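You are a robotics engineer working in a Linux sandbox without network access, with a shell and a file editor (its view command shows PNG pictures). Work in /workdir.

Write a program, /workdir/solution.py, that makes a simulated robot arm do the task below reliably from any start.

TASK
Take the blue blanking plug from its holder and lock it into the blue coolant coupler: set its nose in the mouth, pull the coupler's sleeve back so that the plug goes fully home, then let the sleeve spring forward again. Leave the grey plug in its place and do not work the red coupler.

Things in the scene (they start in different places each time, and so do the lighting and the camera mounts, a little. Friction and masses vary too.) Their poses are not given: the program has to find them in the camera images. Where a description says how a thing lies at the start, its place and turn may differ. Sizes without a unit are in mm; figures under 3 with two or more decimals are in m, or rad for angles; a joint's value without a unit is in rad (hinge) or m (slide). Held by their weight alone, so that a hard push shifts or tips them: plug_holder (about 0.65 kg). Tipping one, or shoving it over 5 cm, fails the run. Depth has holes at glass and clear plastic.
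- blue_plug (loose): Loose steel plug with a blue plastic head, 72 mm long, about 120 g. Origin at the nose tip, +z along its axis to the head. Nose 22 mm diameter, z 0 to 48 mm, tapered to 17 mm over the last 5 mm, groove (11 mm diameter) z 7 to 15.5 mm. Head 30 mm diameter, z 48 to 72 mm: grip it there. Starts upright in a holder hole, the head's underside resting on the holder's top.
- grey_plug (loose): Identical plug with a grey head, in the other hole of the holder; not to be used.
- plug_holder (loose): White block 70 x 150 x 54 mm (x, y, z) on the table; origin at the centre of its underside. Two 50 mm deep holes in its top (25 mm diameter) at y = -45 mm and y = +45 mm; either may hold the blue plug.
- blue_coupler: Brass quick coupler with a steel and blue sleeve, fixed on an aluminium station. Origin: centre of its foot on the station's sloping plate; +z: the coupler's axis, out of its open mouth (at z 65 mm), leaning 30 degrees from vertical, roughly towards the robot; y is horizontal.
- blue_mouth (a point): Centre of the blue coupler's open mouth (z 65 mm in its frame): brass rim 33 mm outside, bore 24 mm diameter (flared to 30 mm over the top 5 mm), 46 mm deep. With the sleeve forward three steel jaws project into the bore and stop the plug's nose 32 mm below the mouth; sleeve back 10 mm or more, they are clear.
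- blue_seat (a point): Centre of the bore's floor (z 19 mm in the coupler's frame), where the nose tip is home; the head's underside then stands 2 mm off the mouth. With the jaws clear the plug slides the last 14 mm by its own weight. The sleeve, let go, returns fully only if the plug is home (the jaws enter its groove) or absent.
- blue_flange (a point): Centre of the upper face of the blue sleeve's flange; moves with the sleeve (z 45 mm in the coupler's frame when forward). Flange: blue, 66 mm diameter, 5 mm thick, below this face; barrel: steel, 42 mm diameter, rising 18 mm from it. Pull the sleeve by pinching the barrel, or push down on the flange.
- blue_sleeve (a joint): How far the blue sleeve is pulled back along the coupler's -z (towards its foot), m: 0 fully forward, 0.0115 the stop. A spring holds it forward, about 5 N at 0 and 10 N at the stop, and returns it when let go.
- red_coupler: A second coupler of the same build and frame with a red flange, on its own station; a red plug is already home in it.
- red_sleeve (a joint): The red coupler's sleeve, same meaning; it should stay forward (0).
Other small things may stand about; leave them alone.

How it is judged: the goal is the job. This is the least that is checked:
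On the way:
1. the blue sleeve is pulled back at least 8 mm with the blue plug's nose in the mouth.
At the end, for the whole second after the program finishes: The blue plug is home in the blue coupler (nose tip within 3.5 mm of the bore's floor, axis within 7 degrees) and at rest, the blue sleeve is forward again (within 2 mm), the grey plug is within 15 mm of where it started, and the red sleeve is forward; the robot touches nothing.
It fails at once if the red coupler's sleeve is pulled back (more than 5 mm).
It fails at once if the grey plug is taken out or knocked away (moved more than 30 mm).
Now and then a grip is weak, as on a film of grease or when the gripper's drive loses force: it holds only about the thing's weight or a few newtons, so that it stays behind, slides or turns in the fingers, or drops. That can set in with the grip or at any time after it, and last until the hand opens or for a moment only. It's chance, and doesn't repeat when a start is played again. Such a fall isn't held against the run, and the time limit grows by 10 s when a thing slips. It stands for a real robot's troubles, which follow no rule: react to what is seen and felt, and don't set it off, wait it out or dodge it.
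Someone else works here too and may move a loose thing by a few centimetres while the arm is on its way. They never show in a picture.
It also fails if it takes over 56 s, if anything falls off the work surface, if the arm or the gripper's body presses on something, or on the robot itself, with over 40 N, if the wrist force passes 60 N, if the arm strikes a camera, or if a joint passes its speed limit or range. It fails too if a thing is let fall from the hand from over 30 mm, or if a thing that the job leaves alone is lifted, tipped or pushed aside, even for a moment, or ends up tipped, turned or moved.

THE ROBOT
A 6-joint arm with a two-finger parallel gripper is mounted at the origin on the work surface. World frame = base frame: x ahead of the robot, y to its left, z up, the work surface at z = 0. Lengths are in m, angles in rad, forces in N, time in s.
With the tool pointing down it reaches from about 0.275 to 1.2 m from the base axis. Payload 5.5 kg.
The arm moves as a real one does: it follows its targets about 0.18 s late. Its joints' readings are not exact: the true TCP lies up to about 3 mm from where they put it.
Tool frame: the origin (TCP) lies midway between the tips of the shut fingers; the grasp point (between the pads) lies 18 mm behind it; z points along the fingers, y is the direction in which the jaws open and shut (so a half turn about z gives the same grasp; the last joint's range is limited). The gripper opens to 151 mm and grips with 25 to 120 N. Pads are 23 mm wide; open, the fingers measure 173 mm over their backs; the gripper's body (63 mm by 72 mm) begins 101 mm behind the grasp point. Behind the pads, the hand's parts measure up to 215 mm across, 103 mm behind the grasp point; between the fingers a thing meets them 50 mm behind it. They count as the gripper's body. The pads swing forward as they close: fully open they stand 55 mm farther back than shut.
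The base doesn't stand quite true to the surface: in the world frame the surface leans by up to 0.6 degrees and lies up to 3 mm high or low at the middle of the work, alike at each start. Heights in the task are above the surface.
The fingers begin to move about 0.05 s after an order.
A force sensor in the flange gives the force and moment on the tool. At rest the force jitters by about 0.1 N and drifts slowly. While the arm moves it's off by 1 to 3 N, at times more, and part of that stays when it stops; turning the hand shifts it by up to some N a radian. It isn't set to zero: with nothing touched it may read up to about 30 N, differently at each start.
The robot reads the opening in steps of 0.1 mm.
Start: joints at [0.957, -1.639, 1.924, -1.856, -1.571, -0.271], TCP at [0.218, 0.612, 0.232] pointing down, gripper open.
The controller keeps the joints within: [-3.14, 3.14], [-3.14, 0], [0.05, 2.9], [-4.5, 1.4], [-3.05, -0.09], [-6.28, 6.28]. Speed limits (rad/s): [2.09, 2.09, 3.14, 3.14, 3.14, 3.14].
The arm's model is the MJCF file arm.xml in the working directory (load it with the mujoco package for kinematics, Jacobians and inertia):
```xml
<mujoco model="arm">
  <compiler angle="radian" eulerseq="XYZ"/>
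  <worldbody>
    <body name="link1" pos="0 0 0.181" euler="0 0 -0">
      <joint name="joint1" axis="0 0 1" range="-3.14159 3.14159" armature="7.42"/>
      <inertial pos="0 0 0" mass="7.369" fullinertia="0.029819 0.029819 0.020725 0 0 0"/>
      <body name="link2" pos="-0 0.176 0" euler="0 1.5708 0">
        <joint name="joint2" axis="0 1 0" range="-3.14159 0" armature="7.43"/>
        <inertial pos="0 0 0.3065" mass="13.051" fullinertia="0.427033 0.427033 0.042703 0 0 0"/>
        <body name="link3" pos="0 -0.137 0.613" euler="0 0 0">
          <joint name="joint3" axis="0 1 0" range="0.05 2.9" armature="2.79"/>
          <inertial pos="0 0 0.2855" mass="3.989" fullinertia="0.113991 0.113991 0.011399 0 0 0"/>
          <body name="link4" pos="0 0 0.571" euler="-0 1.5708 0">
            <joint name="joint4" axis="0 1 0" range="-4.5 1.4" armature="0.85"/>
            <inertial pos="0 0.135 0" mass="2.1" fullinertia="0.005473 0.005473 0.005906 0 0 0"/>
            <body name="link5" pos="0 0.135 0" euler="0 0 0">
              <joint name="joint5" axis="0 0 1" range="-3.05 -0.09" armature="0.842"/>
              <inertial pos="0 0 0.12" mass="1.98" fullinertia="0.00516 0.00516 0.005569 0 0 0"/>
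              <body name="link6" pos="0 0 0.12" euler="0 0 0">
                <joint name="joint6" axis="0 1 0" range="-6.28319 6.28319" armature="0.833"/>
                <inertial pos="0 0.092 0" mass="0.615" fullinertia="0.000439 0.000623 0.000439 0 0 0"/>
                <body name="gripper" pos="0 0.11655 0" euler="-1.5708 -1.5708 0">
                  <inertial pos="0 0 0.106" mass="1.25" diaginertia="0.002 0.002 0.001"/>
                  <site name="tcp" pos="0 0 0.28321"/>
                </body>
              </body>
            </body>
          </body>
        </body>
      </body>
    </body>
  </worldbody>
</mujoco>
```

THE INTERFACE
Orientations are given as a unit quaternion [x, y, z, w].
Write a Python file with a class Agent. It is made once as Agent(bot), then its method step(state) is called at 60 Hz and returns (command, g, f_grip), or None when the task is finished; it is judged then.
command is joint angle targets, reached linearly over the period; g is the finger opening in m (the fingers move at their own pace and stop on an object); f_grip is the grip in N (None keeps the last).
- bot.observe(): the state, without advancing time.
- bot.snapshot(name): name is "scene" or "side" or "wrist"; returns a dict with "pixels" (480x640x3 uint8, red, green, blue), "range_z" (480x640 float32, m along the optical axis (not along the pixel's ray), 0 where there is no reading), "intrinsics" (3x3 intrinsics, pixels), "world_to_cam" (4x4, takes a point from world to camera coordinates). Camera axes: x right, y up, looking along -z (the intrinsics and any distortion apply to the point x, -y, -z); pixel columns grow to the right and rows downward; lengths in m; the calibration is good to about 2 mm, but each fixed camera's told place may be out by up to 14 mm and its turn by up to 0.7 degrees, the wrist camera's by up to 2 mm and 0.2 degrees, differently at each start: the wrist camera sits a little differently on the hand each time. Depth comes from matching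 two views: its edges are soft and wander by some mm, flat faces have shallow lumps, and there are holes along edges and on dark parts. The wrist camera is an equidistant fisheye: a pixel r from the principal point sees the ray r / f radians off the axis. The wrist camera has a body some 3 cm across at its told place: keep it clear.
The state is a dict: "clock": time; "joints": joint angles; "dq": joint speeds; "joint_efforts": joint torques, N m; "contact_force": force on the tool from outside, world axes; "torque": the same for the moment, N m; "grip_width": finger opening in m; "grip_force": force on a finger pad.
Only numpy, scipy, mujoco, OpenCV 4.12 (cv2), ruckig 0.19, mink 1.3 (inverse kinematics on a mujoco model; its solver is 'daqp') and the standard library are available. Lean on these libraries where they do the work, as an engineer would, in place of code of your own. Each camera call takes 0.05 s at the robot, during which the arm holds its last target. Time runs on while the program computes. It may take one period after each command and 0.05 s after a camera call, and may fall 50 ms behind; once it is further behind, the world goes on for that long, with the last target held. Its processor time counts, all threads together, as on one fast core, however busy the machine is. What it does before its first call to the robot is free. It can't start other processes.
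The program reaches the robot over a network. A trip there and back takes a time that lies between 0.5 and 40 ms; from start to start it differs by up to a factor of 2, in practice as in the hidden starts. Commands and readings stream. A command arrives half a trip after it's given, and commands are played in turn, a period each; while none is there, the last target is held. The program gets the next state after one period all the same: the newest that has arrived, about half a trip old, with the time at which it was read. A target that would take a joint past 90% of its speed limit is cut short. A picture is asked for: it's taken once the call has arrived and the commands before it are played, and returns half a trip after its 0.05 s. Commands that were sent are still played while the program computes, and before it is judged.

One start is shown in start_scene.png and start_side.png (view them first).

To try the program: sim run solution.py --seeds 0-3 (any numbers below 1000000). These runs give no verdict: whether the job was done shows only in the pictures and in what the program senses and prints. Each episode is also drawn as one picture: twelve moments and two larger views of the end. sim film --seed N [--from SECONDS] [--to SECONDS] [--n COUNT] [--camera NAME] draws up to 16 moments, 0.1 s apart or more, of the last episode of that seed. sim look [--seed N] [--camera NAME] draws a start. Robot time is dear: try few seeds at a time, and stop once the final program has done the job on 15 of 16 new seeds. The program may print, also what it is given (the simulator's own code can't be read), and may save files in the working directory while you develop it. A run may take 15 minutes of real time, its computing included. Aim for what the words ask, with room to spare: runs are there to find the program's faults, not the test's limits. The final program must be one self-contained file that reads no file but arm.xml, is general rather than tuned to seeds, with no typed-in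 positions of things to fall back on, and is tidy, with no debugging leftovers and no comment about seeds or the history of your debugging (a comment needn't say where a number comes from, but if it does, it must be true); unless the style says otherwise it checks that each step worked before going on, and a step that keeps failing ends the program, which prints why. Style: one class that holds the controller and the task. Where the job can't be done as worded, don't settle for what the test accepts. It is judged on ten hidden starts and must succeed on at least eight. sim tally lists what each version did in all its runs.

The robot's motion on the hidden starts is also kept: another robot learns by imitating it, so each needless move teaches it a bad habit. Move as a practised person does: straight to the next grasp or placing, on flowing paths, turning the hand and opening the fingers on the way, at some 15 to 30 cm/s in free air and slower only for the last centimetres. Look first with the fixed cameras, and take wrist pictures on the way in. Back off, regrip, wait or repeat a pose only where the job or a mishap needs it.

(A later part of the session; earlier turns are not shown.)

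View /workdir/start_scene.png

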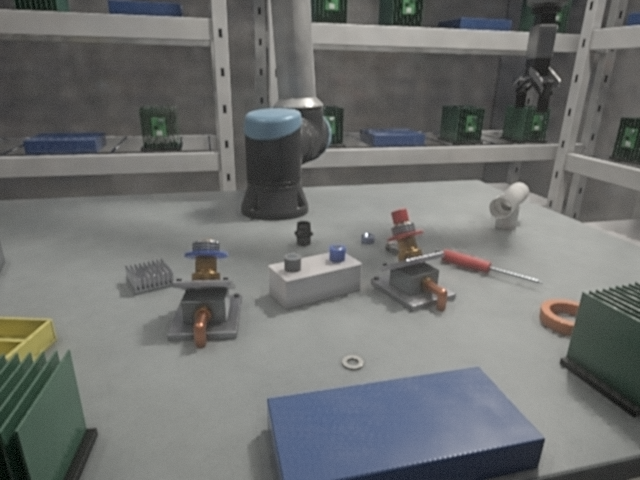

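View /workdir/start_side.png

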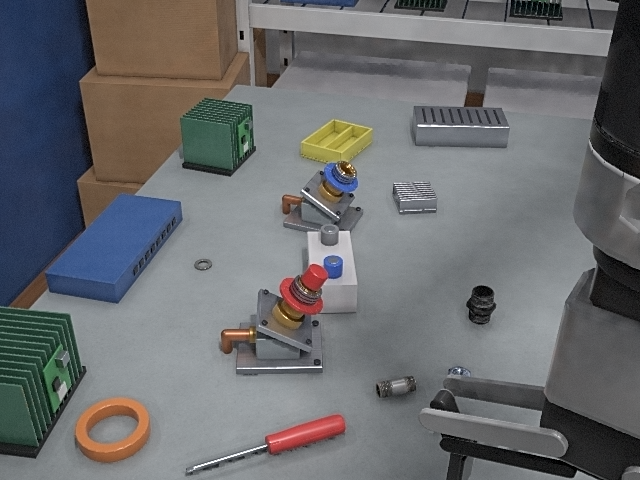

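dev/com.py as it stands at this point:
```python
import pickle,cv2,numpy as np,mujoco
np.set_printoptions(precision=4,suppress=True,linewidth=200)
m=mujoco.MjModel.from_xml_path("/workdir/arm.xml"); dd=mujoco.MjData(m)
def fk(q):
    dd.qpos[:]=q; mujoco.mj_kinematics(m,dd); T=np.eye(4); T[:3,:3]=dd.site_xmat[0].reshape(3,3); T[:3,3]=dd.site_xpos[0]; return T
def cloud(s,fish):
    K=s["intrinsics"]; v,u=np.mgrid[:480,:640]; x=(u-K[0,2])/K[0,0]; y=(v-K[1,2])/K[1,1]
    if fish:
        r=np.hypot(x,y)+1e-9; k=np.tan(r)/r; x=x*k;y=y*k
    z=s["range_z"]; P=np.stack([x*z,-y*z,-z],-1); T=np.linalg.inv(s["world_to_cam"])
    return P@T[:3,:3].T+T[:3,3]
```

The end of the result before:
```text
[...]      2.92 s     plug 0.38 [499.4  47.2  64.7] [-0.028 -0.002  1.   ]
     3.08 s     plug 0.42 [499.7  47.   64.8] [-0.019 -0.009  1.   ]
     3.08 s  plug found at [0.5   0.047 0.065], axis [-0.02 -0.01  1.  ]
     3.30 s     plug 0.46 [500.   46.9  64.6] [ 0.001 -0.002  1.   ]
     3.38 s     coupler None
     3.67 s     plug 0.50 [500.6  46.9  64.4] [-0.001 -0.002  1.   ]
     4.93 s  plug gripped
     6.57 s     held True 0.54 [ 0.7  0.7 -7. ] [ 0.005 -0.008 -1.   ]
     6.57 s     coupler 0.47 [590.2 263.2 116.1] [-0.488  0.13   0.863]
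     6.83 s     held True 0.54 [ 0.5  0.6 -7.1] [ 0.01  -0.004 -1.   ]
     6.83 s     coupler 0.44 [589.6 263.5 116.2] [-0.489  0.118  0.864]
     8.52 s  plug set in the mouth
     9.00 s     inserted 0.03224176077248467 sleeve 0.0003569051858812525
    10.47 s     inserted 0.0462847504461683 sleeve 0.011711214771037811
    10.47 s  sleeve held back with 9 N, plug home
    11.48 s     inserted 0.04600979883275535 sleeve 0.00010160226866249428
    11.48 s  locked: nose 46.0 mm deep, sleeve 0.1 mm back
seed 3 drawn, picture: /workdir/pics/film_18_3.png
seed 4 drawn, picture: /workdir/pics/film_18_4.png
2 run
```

```bash
cd /workdir/dev; cat > tr.py <<'E'
from com import *
import sys
log,pics,cp=pickle.load(open(f"data/r{sys.argv[1]}.pkl","rb")); m0,ax=cp
t0,t1,k=(float(x) for x in sys.argv[2:5]); b=log[0][0]["contact_force"]; prev=None
for i,(st,q,tg,g) in enumerate(log):
    T=fk(st["joints"]); p=T[:3,3]
    if t0<=st["clock"]<=t1 and i%int(k)==0 and i>1:
        v=np.linalg.norm(p-fk(log[i-2][0]["joints"])[:3,3])/max(st["clock"]-log[i-2][0]["clock"],1e-3); f=st["contact_force"]-b
        print("%.2f p %s v %3.0f ax %.1f tgt %.1f lat %.1f F %s Fax %.1f w %.1f gf %.0f"%(st["clock"],(p*1e3).round(1),v*1e3,(p-m0)@ax*1e3,(tg[:3]-m0)@ax*1e3,np.linalg.norm(np.cross(p-m0,ax))*1e3,f.round(1),f@ax,st["grip_width"]*1e3,st["grip_force"]))
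ims=[]
for tag,n,p,st,e in pics[3:]:
    im=p["pixels"][:,:,::-1].copy(); cv2.putText(im,tag,(5,20),0,.7,(0,255,255),2); ims.append(cv2.resize(im,(480,360),interpolation=cv2.INTER_AREA))
ims=ims[:20]
while len(ims)%4: ims.append(ims[0]*0)
cv2.imwrite("d.png",np.vstack([np.hstack(ims[i:i+4]) for i in range(0,len(ims),4)]))
E
python tr.py 3 2 11 4; python tr.py 4 6.5 11 5
```

View /workdir/dev/d.png

View /workdir/pics/film_18_3.png

```text
2.05 p [403.9 250.1 179.2] v 270 ax 96.4 tgt 78.8 lat 361.5 F [-1.3 -1.7 -0.8] Fax -0.0 w 52.0 gf 0
2.12 p [412.  234.2 176.8] v 269 ax 90.5 tgt 73.0 lat 344.9 F [-1.1 -2.4  0.1] Fax 0.7 w 52.0 gf 0
2.18 p [420.1 218.3 174.5] v 270 ax 84.7 tgt 67.1 lat 328.4 F [-0.4 -1.7 -1.1] Fax -0.7 w 52.0 gf 0
2.25 p [428.2 202.5 172.1] v 270 ax 78.8 tgt 61.2 lat 311.9 F [ 0.2 -1.8 -0.4] Fax -0.4 w 52.0 gf 0
2.32 p [436.3 186.6 169.8] v 269 ax 72.9 tgt 55.4 lat 295.4 F [ 0.4 -2.4 -1. ] Fax -1.0 w 52.0 gf 0
2.38 p [444.4 170.7 167.5] v 270 ax 67.1 tgt 49.5 lat 279.1 F [-1.1 -1.3  0.6] Fax 1.1 w 52.0 gf 0
2.45 p [452.5 154.8 165.2] v 270 ax 61.3 tgt 43.7 lat 262.8 F [-1.  -2.3 -0.4] Fax 0.2 w 52.0 gf 0
2.52 p [460.6 138.9 162.9] v 269 ax 55.4 tgt 37.8 lat 246.6 F [-1.5 -2.1 -0.1] Fax 0.7 w 52.0 gf 0
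2.58 p [468.7 123.  160.6] v 270 ax 49.6 tgt 32.0 lat 230.5 F [-0.4 -2.1 -2. ] Fax -1.5 w 52.0 gf 0
2.72 p [483.1  94.2 156.4] v 199 ax 39.1 tgt 25.4 lat 201.7 F [ 0.2 -2.4 -1.1] Fax -1.0 w 52.0 gf 0
2.78 p [488.5  83.3 154.7] v 188 ax 35.1 tgt 17.0 lat 190.9 F [-1.4 -2.2 -0.4] Fax 0.4 w 52.0 gf 0
2.85 p [494.9  71.  152.5] v 219 ax 30.1 tgt 6.7 lat 178.8 F [-0.4 -1.5  0.2] Fax 0.4 w 52.0 gf 0
2.92 p [501.7  57.7 148.6] v 234 ax 23.5 tgt -3.8 lat 166.0 F [-1.4 -1.7 -0.6] Fax 0.2 w 52.0 gf 0
3.05 p [512.6  35.1 135.1] v 208 ax 6.7 tgt -12.9 lat 143.8 F [-0.7 -4.  -1.2] Fax -0.7 w 52.0 gf 0
3.12 p [515.3  28.7 128.9] v 129 ax 0.1 tgt -20.1 lat 137.2 F [-1.2 -2.6 -0.2] Fax 0.4 w 52.0 gf 0
3.18 p [517.3  24.2 122.6] v 119 ax -6.4 tgt -25.1 lat 132.4 F [-0.9 -2.3 -0.4] Fax 0.1 w 52.0 gf 0
3.25 p [518.3  21.1 115.6] v 113 ax -12.9 tgt -29.1 lat 129.0 F [-0.8 -3.  -1.2] Fax -0.6 w 52.0 gf 0
3.32 p [518.7  19.3 109. ] v  98 ax -18.7 tgt -33.2 lat 126.7 F [-1.  -3.  -0.6] Fax 0.0 w 52.0 gf 0
3.38 p [518.9  18.3 103.3] v  85 ax -23.8 tgt -37.6 lat 125.3 F [-1.7 -2.5 -0.9] Fax 0.1 w 52.0 gf 0
3.45 p [519.   17.7  98. ] v  79 ax -28.4 tgt -41.9 lat 124.5 F [-1.5 -2.2 -0.4] Fax 0.4 w 52.0 gf 0
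3.52 p [519.1  17.4  92.9] v  76 ax -32.9 tgt -46.2 lat 124.0 F [-1.2 -2.  -0.4] Fax 0.3 w 52.0 gf 0
3.58 p [519.1  17.3  87.8] v  76 ax -37.3 tgt -50.5 lat 123.6 F [-1.9 -1.8 -0.7] Fax 0.4 w 52.0 gf 0
3.65 p [519.1  17.2  82.8] v  75 ax -41.6 tgt -54.8 lat 123.4 F [-1.3 -2.7 -0.2] Fax 0.5 w 52.0 gf 0
3.72 p [519.1  17.2  77.8] v  75 ax -46.0 tgt -58.5 lat 123.3 F [-1.4 -2.1 -0.3] Fax 0.5 w 52.0 gf 0
3.78 p [519.1  17.2  72.9] v  73 ax -50.2 tgt -60.8 lat 123.3 F [-0.9 -2.4 -0.1] Fax 0.4 w 52.0 gf 0
3.85 p [519.1  17.2  68.3] v  66 ax -54.1 tgt -61.9 lat 123.3 F [-1.8 -2.1 -1. ] Fax 0.1 w 52.0 gf 0
3.92 p [519.   17.2  64.7] v  50 ax -57.2 tgt -62.0 lat 123.4 F [-0.8 -1.4 -0.8] Fax -0.3 w 52.0 gf 0
3.98 p [518.9  17.2  62.2] v  34 ax -59.4 tgt -62.0 lat 123.5 F [-1.2 -1.9 -0.8] Fax -0.1 w 52.0 gf 0
4.05 p [518.9  17.2  60.7] v  19 ax -60.7 tgt -62.0 lat 123.5 F [-1.5 -2.  -0.6] Fax 0.2 w 52.0 gf 0
4.12 p [519.   17.2  60. ] v   9 ax -61.3 tgt -62.0 lat 123.5 F [-1.4 -2.1 -0.3] Fax 0.4 w 43.0 gf 0
4.18 p [519.   17.2  59.6] v   5 ax -61.7 tgt -62.0 lat 123.5 F [ 2.9 -0.9  1. ] Fax -0.6 w 32.3 gf 1
4.25 p [519.6  17.   59.9] v  11 ax -61.7 tgt -61.8 lat 123.3 F [-3.8 -0.7  8.7] Fax 9.4 w 27.9 gf 29
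4.32 p [519.6  17.   59.9] v   0 ax -61.7 tgt -59.8 lat 123.3 F [-4.1 -1.2 10.2] Fax 10.9 w 27.9 gf 30
4.38 p [519.5  17.1  60. ] v   4 ax -61.6 tgt -54.2 lat 123.4 F [-0.5 -2.2  1.2] Fax 1.4 w 27.8 gf 30
4.45 p [519.   17.2  61. ] v  23 ax -60.5 tgt -44.7 lat 123.5 F [-0.6 -2.  -2.9] Fax -2.2 w 27.7 gf 30
4.52 p [518.8  17.3  64.7] v  67 ax -57.2 tgt -32.7 lat 123.5 F [-0.6 -1.7 -4.1] Fax -3.2 w 27.7 gf 30
4.58 p [518.7  17.3  71.8] v 119 ax -51.0 tgt -20.2 lat 123.4 F [-0.3 -2.  -3.1] Fax -2.5 w 27.7 gf 30
4.65 p [518.8  17.2  81.9] v 161 ax -42.3 tgt -7.8 lat 123.4 F [-1.5 -1.6 -3.2] Fax -2.0 w 27.7 gf 30
4.72 p [519.   17.2  94. ] v 188 ax -31.9 tgt 4.7 lat 123.8 F [-1.2 -1.2 -2.8] Fax -1.8 w 27.7 gf 30
4.78 p [519.2  17.1 107.3] v 203 ax -20.5 tgt 17.2 lat 124.4 F [-1.1 -2.8 -2.3] Fax -1.4 w 27.7 gf 30
4.85 p [519.4  17.1 121.2] v 210 ax -8.5 tgt 30.3 lat 125.6 F [-1.3 -1.3 -3.7] Fax -2.5 w 27.7 gf 30
4.92 p [519.3  16.8 135.3] v 213 ax 3.8 tgt 43.5 lat 126.9 F [-0.6 -1.6 -3.1] Fax -2.4 w 27.7 gf 30
4.98 p [518.7  15.5 149.6] v 216 ax 16.5 tgt 54.8 lat 127.4 F [-0.2 -0.8 -2.8] Fax -2.3 w 27.7 gf 30
5.05 p [516.8  12.  163.3] v 214 ax 29.3 tgt 63.0 lat 125.8 F [ 1.5 -0.9 -1.8] Fax -2.3 w 27.7 gf 30
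5.12 p [513.    5.8 175.1] v 206 ax 41.5 tgt 68.1 lat 121.0 F [ 1.7 -1.1 -0.8] Fax -1.5 w 27.7 gf 30
5.18 p [507.4  -2.9 183.9] v 204 ax 52.1 tgt 72.2 lat 112.8 F [-0.  -1.6 -0.4] Fax -0.3 w 27.7 gf 30
5.25 p [500.4 -13.3 189.3] v 205 ax 60.4 tgt 76.2 lat 102.1 F [-0.2 -2.7 -0.4] Fax -0.2 w 27.7 gf 30
5.32 p [492.7 -24.5 192.2] v 209 ax 66.8 tgt 80.2 lat 89.9 F [ 0.  -2.8 -0.5] Fax -0.4 w 27.7 gf 30
5.38 p [484.7 -36.  193.6] v 214 ax 72.3 tgt 84.2 lat 76.9 F [ 0.1 -2.2 -1. ] Fax -0.9 w 27.7 gf 30
5.45 p [476.4 -47.7 194.3] v 216 ax 77.1 tgt 88.0 lat 63.6 F [-0.3 -2.3 -1. ] Fax -0.7 w 27.7 gf 30
5.58 p [460.2 -70.2 194.3] v 205 ax 85.5 tgt 90.9 lat 38.3 F [-3.7 -3.9 -2.7] Fax -0.4 w 27.7 gf 30
5.65 p [455.3 -78.6 193.9] v 133 ax 87.7 tgt 92.6 lat 29.4 F [-1.3 -1.9 -2.1] Fax -1.1 w 27.7 gf 30
5.72 p [451.7 -85.4 193.9] v 111 ax 89.6 tgt 93.2 lat 22.6 F [-1.8 -1.3 -1.6] Fax -0.4 w 27.7 gf 30
5.85 p [448.1 -96.7 194.4] v  85 ax 91.9 tgt 93.2 lat 11.8 F [-2.3 -2.6 -3.1] Fax -1.5 w 27.7 gf 30
5.92 p [ 448.  -100.4  194.9] v  50 ax 92.5 tgt 92.6 lat 8.2 F [-2.7 -2.  -3.2] Fax -1.4 w 27.7 gf 30
5.98 p [ 448.6 -103.2  195.4] v  44 ax 92.7 tgt 90.3 lat 5.4 F [-1.7 -1.6 -2. ] Fax -0.8 w 27.7 gf 30
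6.05 p [ 449.8 -105.7  195.8] v  40 ax 92.5 tgt 86.1 lat 2.7 F [-1.6 -1.8 -1.4] Fax -0.4 w 27.7 gf 30
6.12 p [ 451.3 -107.3  195.3] v  35 ax 91.3 tgt 80.5 lat 0.7 F [-1.3 -1.8 -1.3] Fax -0.5 w 27.7 gf 30
6.18 p [ 453.1 -108.2  193.3] v  47 ax 88.7 tgt 74.4 lat 0.4 F [-0.9 -2.1 -1.2] Fax -0.5 w 27.7 gf 30
6.25 p [ 455.4 -108.6  190. ] v  65 ax 84.7 tgt 68.7 lat 0.9 F [-1.5 -2.1 -1.1] Fax -0.2 w 27.7 gf 30
6.32 p [ 457.9 -108.6  185.7] v  76 ax 79.7 tgt 64.1 lat 1.0 F [-1.4 -1.6 -2.2] Fax -1.1 w 27.7 gf 30
6.38 p [ 460.5 -108.5  181.1] v  79 ax 74.5 tgt 60.7 lat 0.9 F [-0.7 -1.7 -2.3] Fax -1.6 w 27.7 gf 30
6.45 p [ 462.8 -108.2  176.8] v  73 ax 69.5 tgt 58.1 lat 0.7 F [-1.2 -2.3 -2. ] Fax -1.1 w 27.7 gf 30
6.52 p [ 464.9 -108.   173. ] v  61 ax 65.2 tgt 55.6 lat 0.5 F [-1.6 -2.1 -2.4] Fax -1.2 w 27.7 gf 30
6.58 p [ 466.6 -107.9  170. ] v  50 ax 61.7 tgt 52.9 lat 0.4 F [-1.3 -1.5 -1.8] Fax -0.9 w 27.7 gf 30
6.65 p [ 468.1 -107.8  167.3] v  45 ax 58.7 tgt 50.3 lat 0.4 F [-1.1 -1.3 -1.8] Fax -1.0 w 27.7 gf 30
6.72 p [ 469.6 -107.7  164.9] v  42 ax 55.8 tgt 47.6 lat 0.4 F [-1.3 -1.7 -2.1] Fax -1.1 w 27.7 gf 30
6.78 p [ 470.9 -107.7  162.5] v  41 ax 53.1 tgt 44.9 lat 0.4 F [-1.  -2.1 -2.1] Fax -1.3 w 27.7 gf 30
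6.85 p [ 472.3 -107.6  160.2] v  41 ax 50.4 tgt 42.3 lat 0.4 F [-1.9 -2.  -2.6] Fax -1.3 w 27.7 gf 30
6.92 p [ 473.6 -107.6  157.8] v  40 ax 47.7 tgt 39.6 lat 0.4 F [-1.  -2.  -2.2] Fax -1.4 w 27.7 gf 30
6.98 p [ 475.  -107.6  155.5] v  40 ax 45.0 tgt 36.9 lat 0.4 F [-1.1 -1.9 -2. ] Fax -1.2 w 27.7 gf 30
7.05 p [ 476.3 -107.5  153.2] v  40 ax 42.3 tgt 34.3 lat 0.4 F [-1.  -2.2 -1.8] Fax -1.1 w 27.7 gf 30
7.12 p [ 477.6 -107.5  150.9] v  40 ax 39.7 tgt 31.6 lat 0.4 F [-0.9 -2.2 -2.4] Fax -1.7 w 27.7 gf 30
7.18 p [ 479.  -107.5  148.6] v  40 ax 37.0 tgt 29.0 lat 0.4 F [-1.1 -1.8 -2.2] Fax -1.3 w 27.7 gf 30
7.25 p [ 480.3 -107.4  146.3] v  40 ax 34.3 tgt 26.7 lat 0.4 F [-0.7 -2.3 -2.1] Fax -1.5 w 27.7 gf 30
7.32 p [ 481.6 -107.4  144. ] v  39 ax 31.7 tgt 25.1 lat 0.4 F [-1.7 -2.  -2.5] Fax -1.3 w 27.7 gf 30
7.38 p [ 482.8 -107.3  141.9] v  36 ax 29.3 tgt 24.4 lat 0.3 F [-1.5 -2.1 -2.3] Fax -1.2 w 27.7 gf 30
7.45 p [ 483.8 -107.3  140.1] v  28 ax 27.2 tgt 24.2 lat 0.3 F [-1.6 -1.9 -2.4] Fax -1.2 w 27.7 gf 30
7.52 p [ 484.5 -107.2  138.9] v  19 ax 25.8 tgt 24.2 lat 0.3 F [-0.9 -2.1 -3. ] Fax -2.1 w 27.7 gf 30
7.58 p [ 484.9 -107.2  138.2] v  10 ax 25.0 tgt 24.2 lat 0.3 F [-1.  -2.5 -0.9] Fax -0.3 w 34.2 gf 0
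7.65 p [ 485.2 -107.3  137.9] v   5 ax 24.6 tgt 23.8 lat 0.5 F [-1.  -2.4 -0.6] Fax 0.0 w 44.8 gf 0
7.72 p [ 485.4 -107.3  137.7] v   3 ax 24.4 tgt 21.9 lat 0.5 F [-1.3 -2.3 -0.6] Fax 0.2 w 51.8 gf 0
7.78 p [ 485.6 -107.4  137.4] v   8 ax 24.0 tgt 17.9 lat 0.5 F [-1.3 -2.2 -0.6] Fax 0.1 w 52.0 gf 0
7.85 p [ 486.3 -107.4  136.4] v  22 ax 22.8 tgt 12.2 lat 0.6 F [-1.4 -2.4 -0.1] Fax 0.7 w 52.0 gf 0
7.92 p [ 487.6 -107.4  134.3] v  43 ax 20.3 tgt 5.7 lat 0.7 F [-1.7 -2.4 -0. ] Fax 0.9 w 52.0 gf 0
8.05 p [ 491.8 -107.3  126.7] v  69 ax 11.6 tgt -0.8 lat 0.6 F [-0.7 -2.4 -0.9] Fax -0.4 w 52.0 gf 0
8.12 p [ 493.6 -107.1  123.2] v  57 ax 7.7 tgt -7.2 lat 0.4 F [-1.4 -2.7 -0.2] Fax 0.6 w 52.0 gf 0
8.18 p [ 495.8 -107.1  119.5] v  68 ax 3.4 tgt -12.8 lat 0.4 F [-1.4 -2.9 -0.6] Fax 0.2 w 52.0 gf 0
8.25 p [ 498.3 -107.   115.1] v  78 ax -1.6 tgt -16.8 lat 0.4 F [-1.4 -1.6 -0.8] Fax 0.1 w 52.0 gf 0
8.32 p [ 500.8 -106.9  110.5] v  78 ax -6.9 tgt -19.2 lat 0.3 F [-1.3 -2.7 -0.5] Fax 0.2 w 52.0 gf 0
8.38 p [ 503.  -106.8  106.4] v  67 ax -11.5 tgt -20.7 lat 0.2 F [-1.1 -2.5 -0.5] Fax 0.2 w 52.0 gf 0
8.45 p [ 504.8 -106.6  103.2] v  51 ax -15.2 tgt -22.2 lat 0.1 F [-1.4 -2.1 -1.2] Fax -0.3 w 52.0 gf 0
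8.52 p [ 506.1 -106.5  100.8] v  38 ax -17.9 tgt -23.6 lat 0.1 F [-0.8 -1.8 -1.2] Fax -0.6 w 52.0 gf 0
8.58 p [ 507.2 -106.5   99. ] v  30 ax -20.0 tgt -25.1 lat 0.0 F [-0.8 -1.7 -1.2] Fax -0.6 w 52.0 gf 0
8.65 p [ 508.1 -106.5   97.5] v  26 ax -21.8 tgt -26.6 lat 0.0 F [-0.8 -1.7 -0.7] Fax -0.2 w 52.0 gf 0
8.72 p [ 508.9 -106.4   96.1] v  24 ax -23.4 tgt -28.0 lat 0.0 F [-1.7 -1.6 -0.8] Fax 0.1 w 52.0 gf 0
8.78 p [ 509.7 -106.4   94.8] v  23 ax -24.9 tgt -29.5 lat 0.0 F [-1.5 -1.5 -0.6] Fax 0.3 w 52.0 gf 0
8.85 p [ 510.4 -106.4   93.5] v  22 ax -26.4 tgt -31.0 lat 0.0 F [-1.3 -1.9 -0.8] Fax -0.0 w 52.0 gf 0
8.92 p [ 511.2 -106.4   92.3] v  22 ax -27.9 tgt -32.4 lat 0.0 F [-5.5 -0.4  3.1] Fax 5.4 w 52.0 gf 3
8.98 p [ 511.9 -106.4   91. ] v  22 ax -29.3 tgt -34.1 lat 0.1 F [-4.9 -0.4  3.5] Fax 5.5 w 52.0 gf 3
9.05 p [ 512.7 -106.4   89.7] v  23 ax -30.8 tgt -35.8 lat 0.1 F [-6.1  0.7  3.4] Fax 6.0 w 52.0 gf 3
9.12 p [ 513.5 -106.3   88.4] v  24 ax -32.4 tgt -37.3 lat 0.1 F [-6.   0.4  4.2] Fax 6.6 w 52.0 gf 3
9.18 p [ 514.3 -106.3   87. ] v  24 ax -34.0 tgt -38.2 lat 0.1 F [-6.7  0.5  4.5] Fax 7.3 w 52.0 gf 4
9.25 p [ 515.  -106.2   85.7] v  22 ax -35.5 tgt -38.6 lat 0.1 F [-7.6  0.9  5.8] Fax 8.8 w 52.0 gf 4
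9.32 p [ 515.6 -106.2   84.6] v  17 ax -36.7 tgt -38.6 lat 0.1 F [-7.7  1.   5.6] Fax 8.7 w 52.0 gf 4
9.38 p [ 516.1 -106.2   83.9] v  11 ax -37.6 tgt -38.6 lat 0.1 F [-7.9  1.2  5.6] Fax 8.8 w 52.0 gf 4
9.45 p [ 516.3 -106.2   83.5] v   6 ax -38.1 tgt -38.6 lat 0.1 F [-7.9  0.9  6.2] Fax 9.3 w 52.0 gf 5
9.57 p [ 516.5 -106.2   83.3] v   2 ax -38.4 tgt -38.6 lat 0.2 F [-20.3   5.9  18.4] Fax 26.0 w 52.0 gf 13
9.64 p [ 516.6 -106.2   83.3] v   1 ax -38.4 tgt -37.7 lat 0.2 F [-23.3   6.9  20.6] Fax 29.4 w 52.0 gf 15
9.71 p [ 516.5 -106.2   83.3] v   2 ax -38.3 tgt -34.4 lat 0.2 F [-19.    5.   16.4] Fax 23.7 w 52.0 gf 12
9.78 p [ 516.2 -106.2   83.7] v  11 ax -37.8 tgt -28.5 lat 0.1 F [-6.8  0.9  5.6] Fax 8.3 w 52.0 gf 4
9.84 p [ 515.2 -106.2   85.3] v  35 ax -35.9 tgt -20.4 lat 0.1 F [-5.4  0.1  4.4] Fax 6.5 w 52.0 gf 4
9.91 p [ 513.3 -106.3   88.6] v  65 ax -32.1 tgt -11.8 lat 0.1 F [-4.  -0.6  3.6] Fax 5.2 w 52.0 gf 3
9.97 p [ 510.4 -106.5   93.5] v  91 ax -26.4 tgt -3.1 lat 0.1 F [-2.6 -0.9  0.3] Fax 1.6 w 52.0 gf 1
10.04 p [ 506.9 -106.6   99.6] v 109 ax -19.4 tgt 5.6 lat 0.1 F [-1.1 -1.1 -1.7] Fax -0.9 w 52.0 gf 0
10.11 p [ 503.  -106.8  106.4] v 120 ax -11.6 tgt 14.2 lat 0.2 F [-0.9 -1.6 -1.5] Fax -0.8 w 52.0 gf 0
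10.18 p [ 498.9 -107.   113.6] v 125 ax -3.3 tgt 22.9 lat 0.4 F [-1.3 -2.2 -1.1] Fax -0.3 w 52.0 gf 0
10.24 p [ 494.7 -107.2  120.9] v 127 ax 5.2 tgt 31.6 lat 0.4 F [-0.2 -3.  -1.3] Fax -0.9 w 52.0 gf 0
10.31 p [ 490.5 -107.4  128.4] v 129 ax 13.8 tgt 40.2 lat 0.5 F [-2.  -2.4 -1.1] Fax 0.1 w 52.0 gf 0
10.38 p [ 486.2 -107.5  135.8] v 130 ax 22.4 tgt 47.7 lat 0.5 F [-1.2 -1.4 -1.5] Fax -0.7 w 52.0 gf 0
10.44 p [ 481.9 -107.7  143.2] v 127 ax 30.9 tgt 52.8 lat 0.5 F [-2.6 -2.3 -1.2] Fax 0.3 w 52.0 gf 0
10.51 p [ 478.  -107.8  150.1] v 116 ax 38.9 tgt 55.2 lat 0.6 F [-1.8 -1.7  0.1] Fax 1.0 w 52.0 gf 0
6.55 p [528.2 212.  192.7] v 216 ax 90.0 tgt 92.9 lat 64.5 F [ 1.2 -0.2 -1.8] Fax -2.2 w 27.9 gf 30
6.70 p [532.2 239.9 192.6] v 145 ax 91.3 tgt 93.3 lat 36.8 F [ 0.3 -0.1 -3.2] Fax -2.9 w 27.9 gf 30
6.78 p [533.6 250.1 192.9] v 119 ax 92.0 tgt 93.2 lat 26.9 F [-0.5  0.2 -3. ] Fax -2.3 w 27.9 gf 30
6.93 p [536.9 263.6 193.6] v  85 ax 92.6 tgt 92.8 lat 13.5 F [ 1.2  1.5 -1.9] Fax -2.0 w 27.9 gf 30
7.02 p [538.7 267.7 194.1] v  49 ax 92.7 tgt 91.1 lat 9.1 F [-0.3  0.2 -2.4] Fax -1.9 w 27.9 gf 30
7.10 p [541.2 270.7 194.6] v  47 ax 92.3 tgt 86.7 lat 5.3 F [-0.   0.2 -1.9] Fax -1.6 w 27.9 gf 30
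7.18 p [544.  272.7 194. ] v  40 ax 90.6 tgt 79.9 lat 2.3 F [ 1.3  0.7 -1.6] Fax -1.9 w 27.9 gf 30
7.27 p [546.8 273.2 191. ] v  56 ax 86.8 tgt 72.3 lat 0.9 F [ 0.2  0.8 -1.1] Fax -1.0 w 27.9 gf 30
7.35 p [549.7 272.9 186.1] v  74 ax 81.1 tgt 65.7 lat 0.6 F [ 0.3  0.7 -1.8] Fax -1.7 w 27.9 gf 30
7.43 p [552.8 272.2 180.4] v  79 ax 74.5 tgt 61.0 lat 0.6 F [ 0.1  0.4 -2.5] Fax -2.2 w 27.9 gf 30
7.52 p [555.7 271.4 175. ] v  70 ax 68.3 tgt 57.8 lat 0.8 F [-0.7  0.  -2.7] Fax -2.0 w 27.9 gf 30
7.60 p [558.  270.7 170.6] v  55 ax 63.3 tgt 54.6 lat 0.9 F [ 0.4  0.4 -2.5] Fax -2.3 w 27.9 gf 30
7.68 p [559.9 270.2 167.2] v  45 ax 59.4 tgt 51.3 lat 1.0 F [ 0.3 -0.2 -2.6] Fax -2.4 w 27.9 gf 30
7.77 p [561.7 269.8 164.1] v  42 ax 55.8 tgt 48.0 lat 0.9 F [ 0.8  0.1 -2.2] Fax -2.3 w 27.9 gf 30
7.85 p [563.3 269.4 161.2] v  41 ax 52.4 tgt 44.6 lat 0.9 F [ 0.8  0.4 -2.1] Fax -2.1 w 27.9 gf 30
7.93 p [565.  269.  158.3] v  40 ax 49.0 tgt 41.3 lat 0.9 F [ 0.1  1.3 -2. ] Fax -1.6 w 27.9 gf 30
8.02 p [566.6 268.6 155.4] v  40 ax 45.7 tgt 38.0 lat 0.9 F [-0.   0.5 -1.9] Fax -1.6 w 27.9 gf 30
8.10 p [568.2 268.2 152.5] v  40 ax 42.3 tgt 34.6 lat 0.9 F [-0.1 -0.1 -2.6] Fax -2.2 w 27.9 gf 30
8.18 p [569.9 267.8 149.6] v  40 ax 39.0 tgt 31.3 lat 0.9 F [ 0.4  0.1 -2.4] Fax -2.3 w 27.9 gf 30
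8.27 p [571.5 267.4 146.7] v  40 ax 35.7 tgt 28.0 lat 0.9 F [ 0.2  0.8 -2. ] Fax -1.7 w 27.9 gf 30
8.35 p [573.1 267.  143.8] v  40 ax 32.4 tgt 25.4 lat 0.9 F [ 0.   0.7 -2.3] Fax -1.9 w 27.9 gf 30
8.43 p [574.6 266.6 141.2] v  35 ax 29.3 tgt 24.1 lat 0.9 F [ 0.2  0.6 -2.4] Fax -2.1 w 27.9 gf 30
8.52 p [575.8 266.3 138.9] v  28 ax 26.7 tgt 23.9 lat 1.0 F [-0.1  0.4 -2.6] Fax -2.2 w 27.9 gf 30
8.60 p [576.5 266.1 137.5] v  16 ax 25.1 tgt 23.9 lat 1.0 F [ 0.  -0.4 -1.9] Fax -1.7 w 30.6 gf 0
8.68 p [577.  266.1 137. ] v   7 ax 24.4 tgt 23.7 lat 0.8 F [ 0.4 -0.1 -0.8] Fax -0.9 w 43.7 gf 0
8.77 p [577.3 266.  136.8] v   4 ax 24.1 tgt 21.5 lat 0.7 F [ 0.1 -0.1 -1. ] Fax -1.0 w 51.9 gf 0
8.85 p [577.7 266.  136.2] v  12 ax 23.4 tgt 16.3 lat 0.6 F [-0.3 -0.2 -0.7] Fax -0.5 w 52.0 gf 0
8.93 p [578.9 265.8 134.2] v  36 ax 21.1 tgt 8.6 lat 0.5 F [-0.  -0.1 -0.2] Fax -0.2 w 52.0 gf 0
9.08 p [583.6 264.7 126.3] v  68 ax 11.8 tgt 0.5 lat 0.4 F [ 0.5  0.1 -0.5] Fax -0.7 w 52.0 gf 0
9.17 p [585.9 264.1 122. ] v  57 ax 6.9 tgt -7.5 lat 0.4 F [-0.6  0.3  0.6] Fax 0.9 w 52.0 gf 0
9.25 p [588.8 263.6 117.2] v  73 ax 1.3 tgt -14.2 lat 0.2 F [ 0.2 -0.  -0.7] Fax -0.7 w 52.0 gf 0
9.33 p [592.1 262.8 111.6] v  79 ax -5.3 tgt -18.3 lat 0.1 F [ 0.5  0.4 -0.5] Fax -0.6 w 52.0 gf 0
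9.42 p [595.  262.1 106.4] v  67 ax -11.2 tgt -20.4 lat 0.1 F [ 0.   0.7 -1.2] Fax -1.0 w 52.0 gf 0
9.50 p [597.1 261.6 102.5] v  48 ax -15.7 tgt -22.2 lat 0.1 F [ 0.2 -0.1 -1.1] Fax -1.1 w 52.0 gf 0
9.58 p [598.7 261.3  99.9] v  34 ax -18.8 tgt -24.0 lat 0.1 F [ 0.5 -0.4 -0.6] Fax -0.8 w 52.0 gf 0
9.67 p [599.8 261.   97.9] v  27 ax -21.2 tgt -25.8 lat 0.1 F [ 1.   0.4 -0.5] Fax -0.9 w 52.0 gf 0
9.75 p [600.9 260.8  96.1] v  24 ax -23.2 tgt -27.7 lat 0.0 F [ 0.4  0.1 -0.7] Fax -0.8 w 52.0 gf 0
9.83 p [601.8 260.5  94.5] v  22 ax -25.0 tgt -29.4 lat 0.1 F [-3.5 -0.1  2.9] Fax 4.2 w 52.0 gf 3
9.92 p [602.7 260.3  93. ] v  22 ax -26.9 tgt -31.0 lat 0.1 F [-4.7 -0.2  3.8] Fax 5.5 w 52.0 gf 3
10.00 p [603.6 260.1  91.5] v  21 ax -28.6 tgt -32.7 lat 0.1 F [-5.2 -0.4  4. ] Fax 5.9 w 52.0 gf 3
10.08 p [604.4 259.9  90. ] v  21 ax -30.3 tgt -34.3 lat 0.1 F [-4.8  0.5  3.2] Fax 5.1 w 52.0 gf 3
10.17 p [605.2 259.7  88.6] v  19 ax -32.0 tgt -35.2 lat 0.1 F [-6.1 -0.3  5.3] Fax 7.5 w 52.0 gf 4
10.25 p [605.9 259.5  87.3] v  16 ax -33.4 tgt -35.4 lat 0.1 F [-6.5  0.1  5.4] Fax 7.8 w 52.0 gf 4
10.33 p [606.4 259.4  86.5] v  10 ax -34.4 tgt -35.4 lat 0.1 F [-7.5 -0.5  6. ] Fax 8.7 w 52.0 gf 4
10.42 p [606.6 259.3  86.1] v   5 ax -34.9 tgt -35.4 lat 0.1 F [-7.4 -0.3  6. ] Fax 8.8 w 52.0 gf 5
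10.57 p [606.8 259.3  85.9] v   1 ax -35.1 tgt -35.3 lat 0.2 F [-12.6  -0.9  11.7] Fax 16.1 w 52.0 gf 8
10.65 p [606.8 259.3  85.9] v   1 ax -35.1 tgt -33.2 lat 0.2 F [-12.4  -1.1  10.9] Fax 15.3 w 52.0 gf 8
10.73 p [606.5 259.4  86.2] v   9 ax -34.6 tgt -27.0 lat 0.0 F [-6.3 -0.6  5.2] Fax 7.5 w 52.0 gf 4
10.82 p [605.3 259.7  88.2] v  38 ax -32.3 tgt -17.2 lat 0.0 F [-4.8  0.1  3.8] Fax 5.6 w 52.0 gf 4
10.90 p [602.7 260.3  92.9] v  75 ax -27.0 tgt -6.4 lat 0.0 F [-3.7  1.   2.2] Fax 3.8 w 52.0 gf 2
10.98 p [598.8 261.3  99.7] v 103 ax -19.0 tgt 4.4 lat 0.1 F [ 1.1  0.4 -1.4] Fax -1.7 w 52.0 gf 0
```

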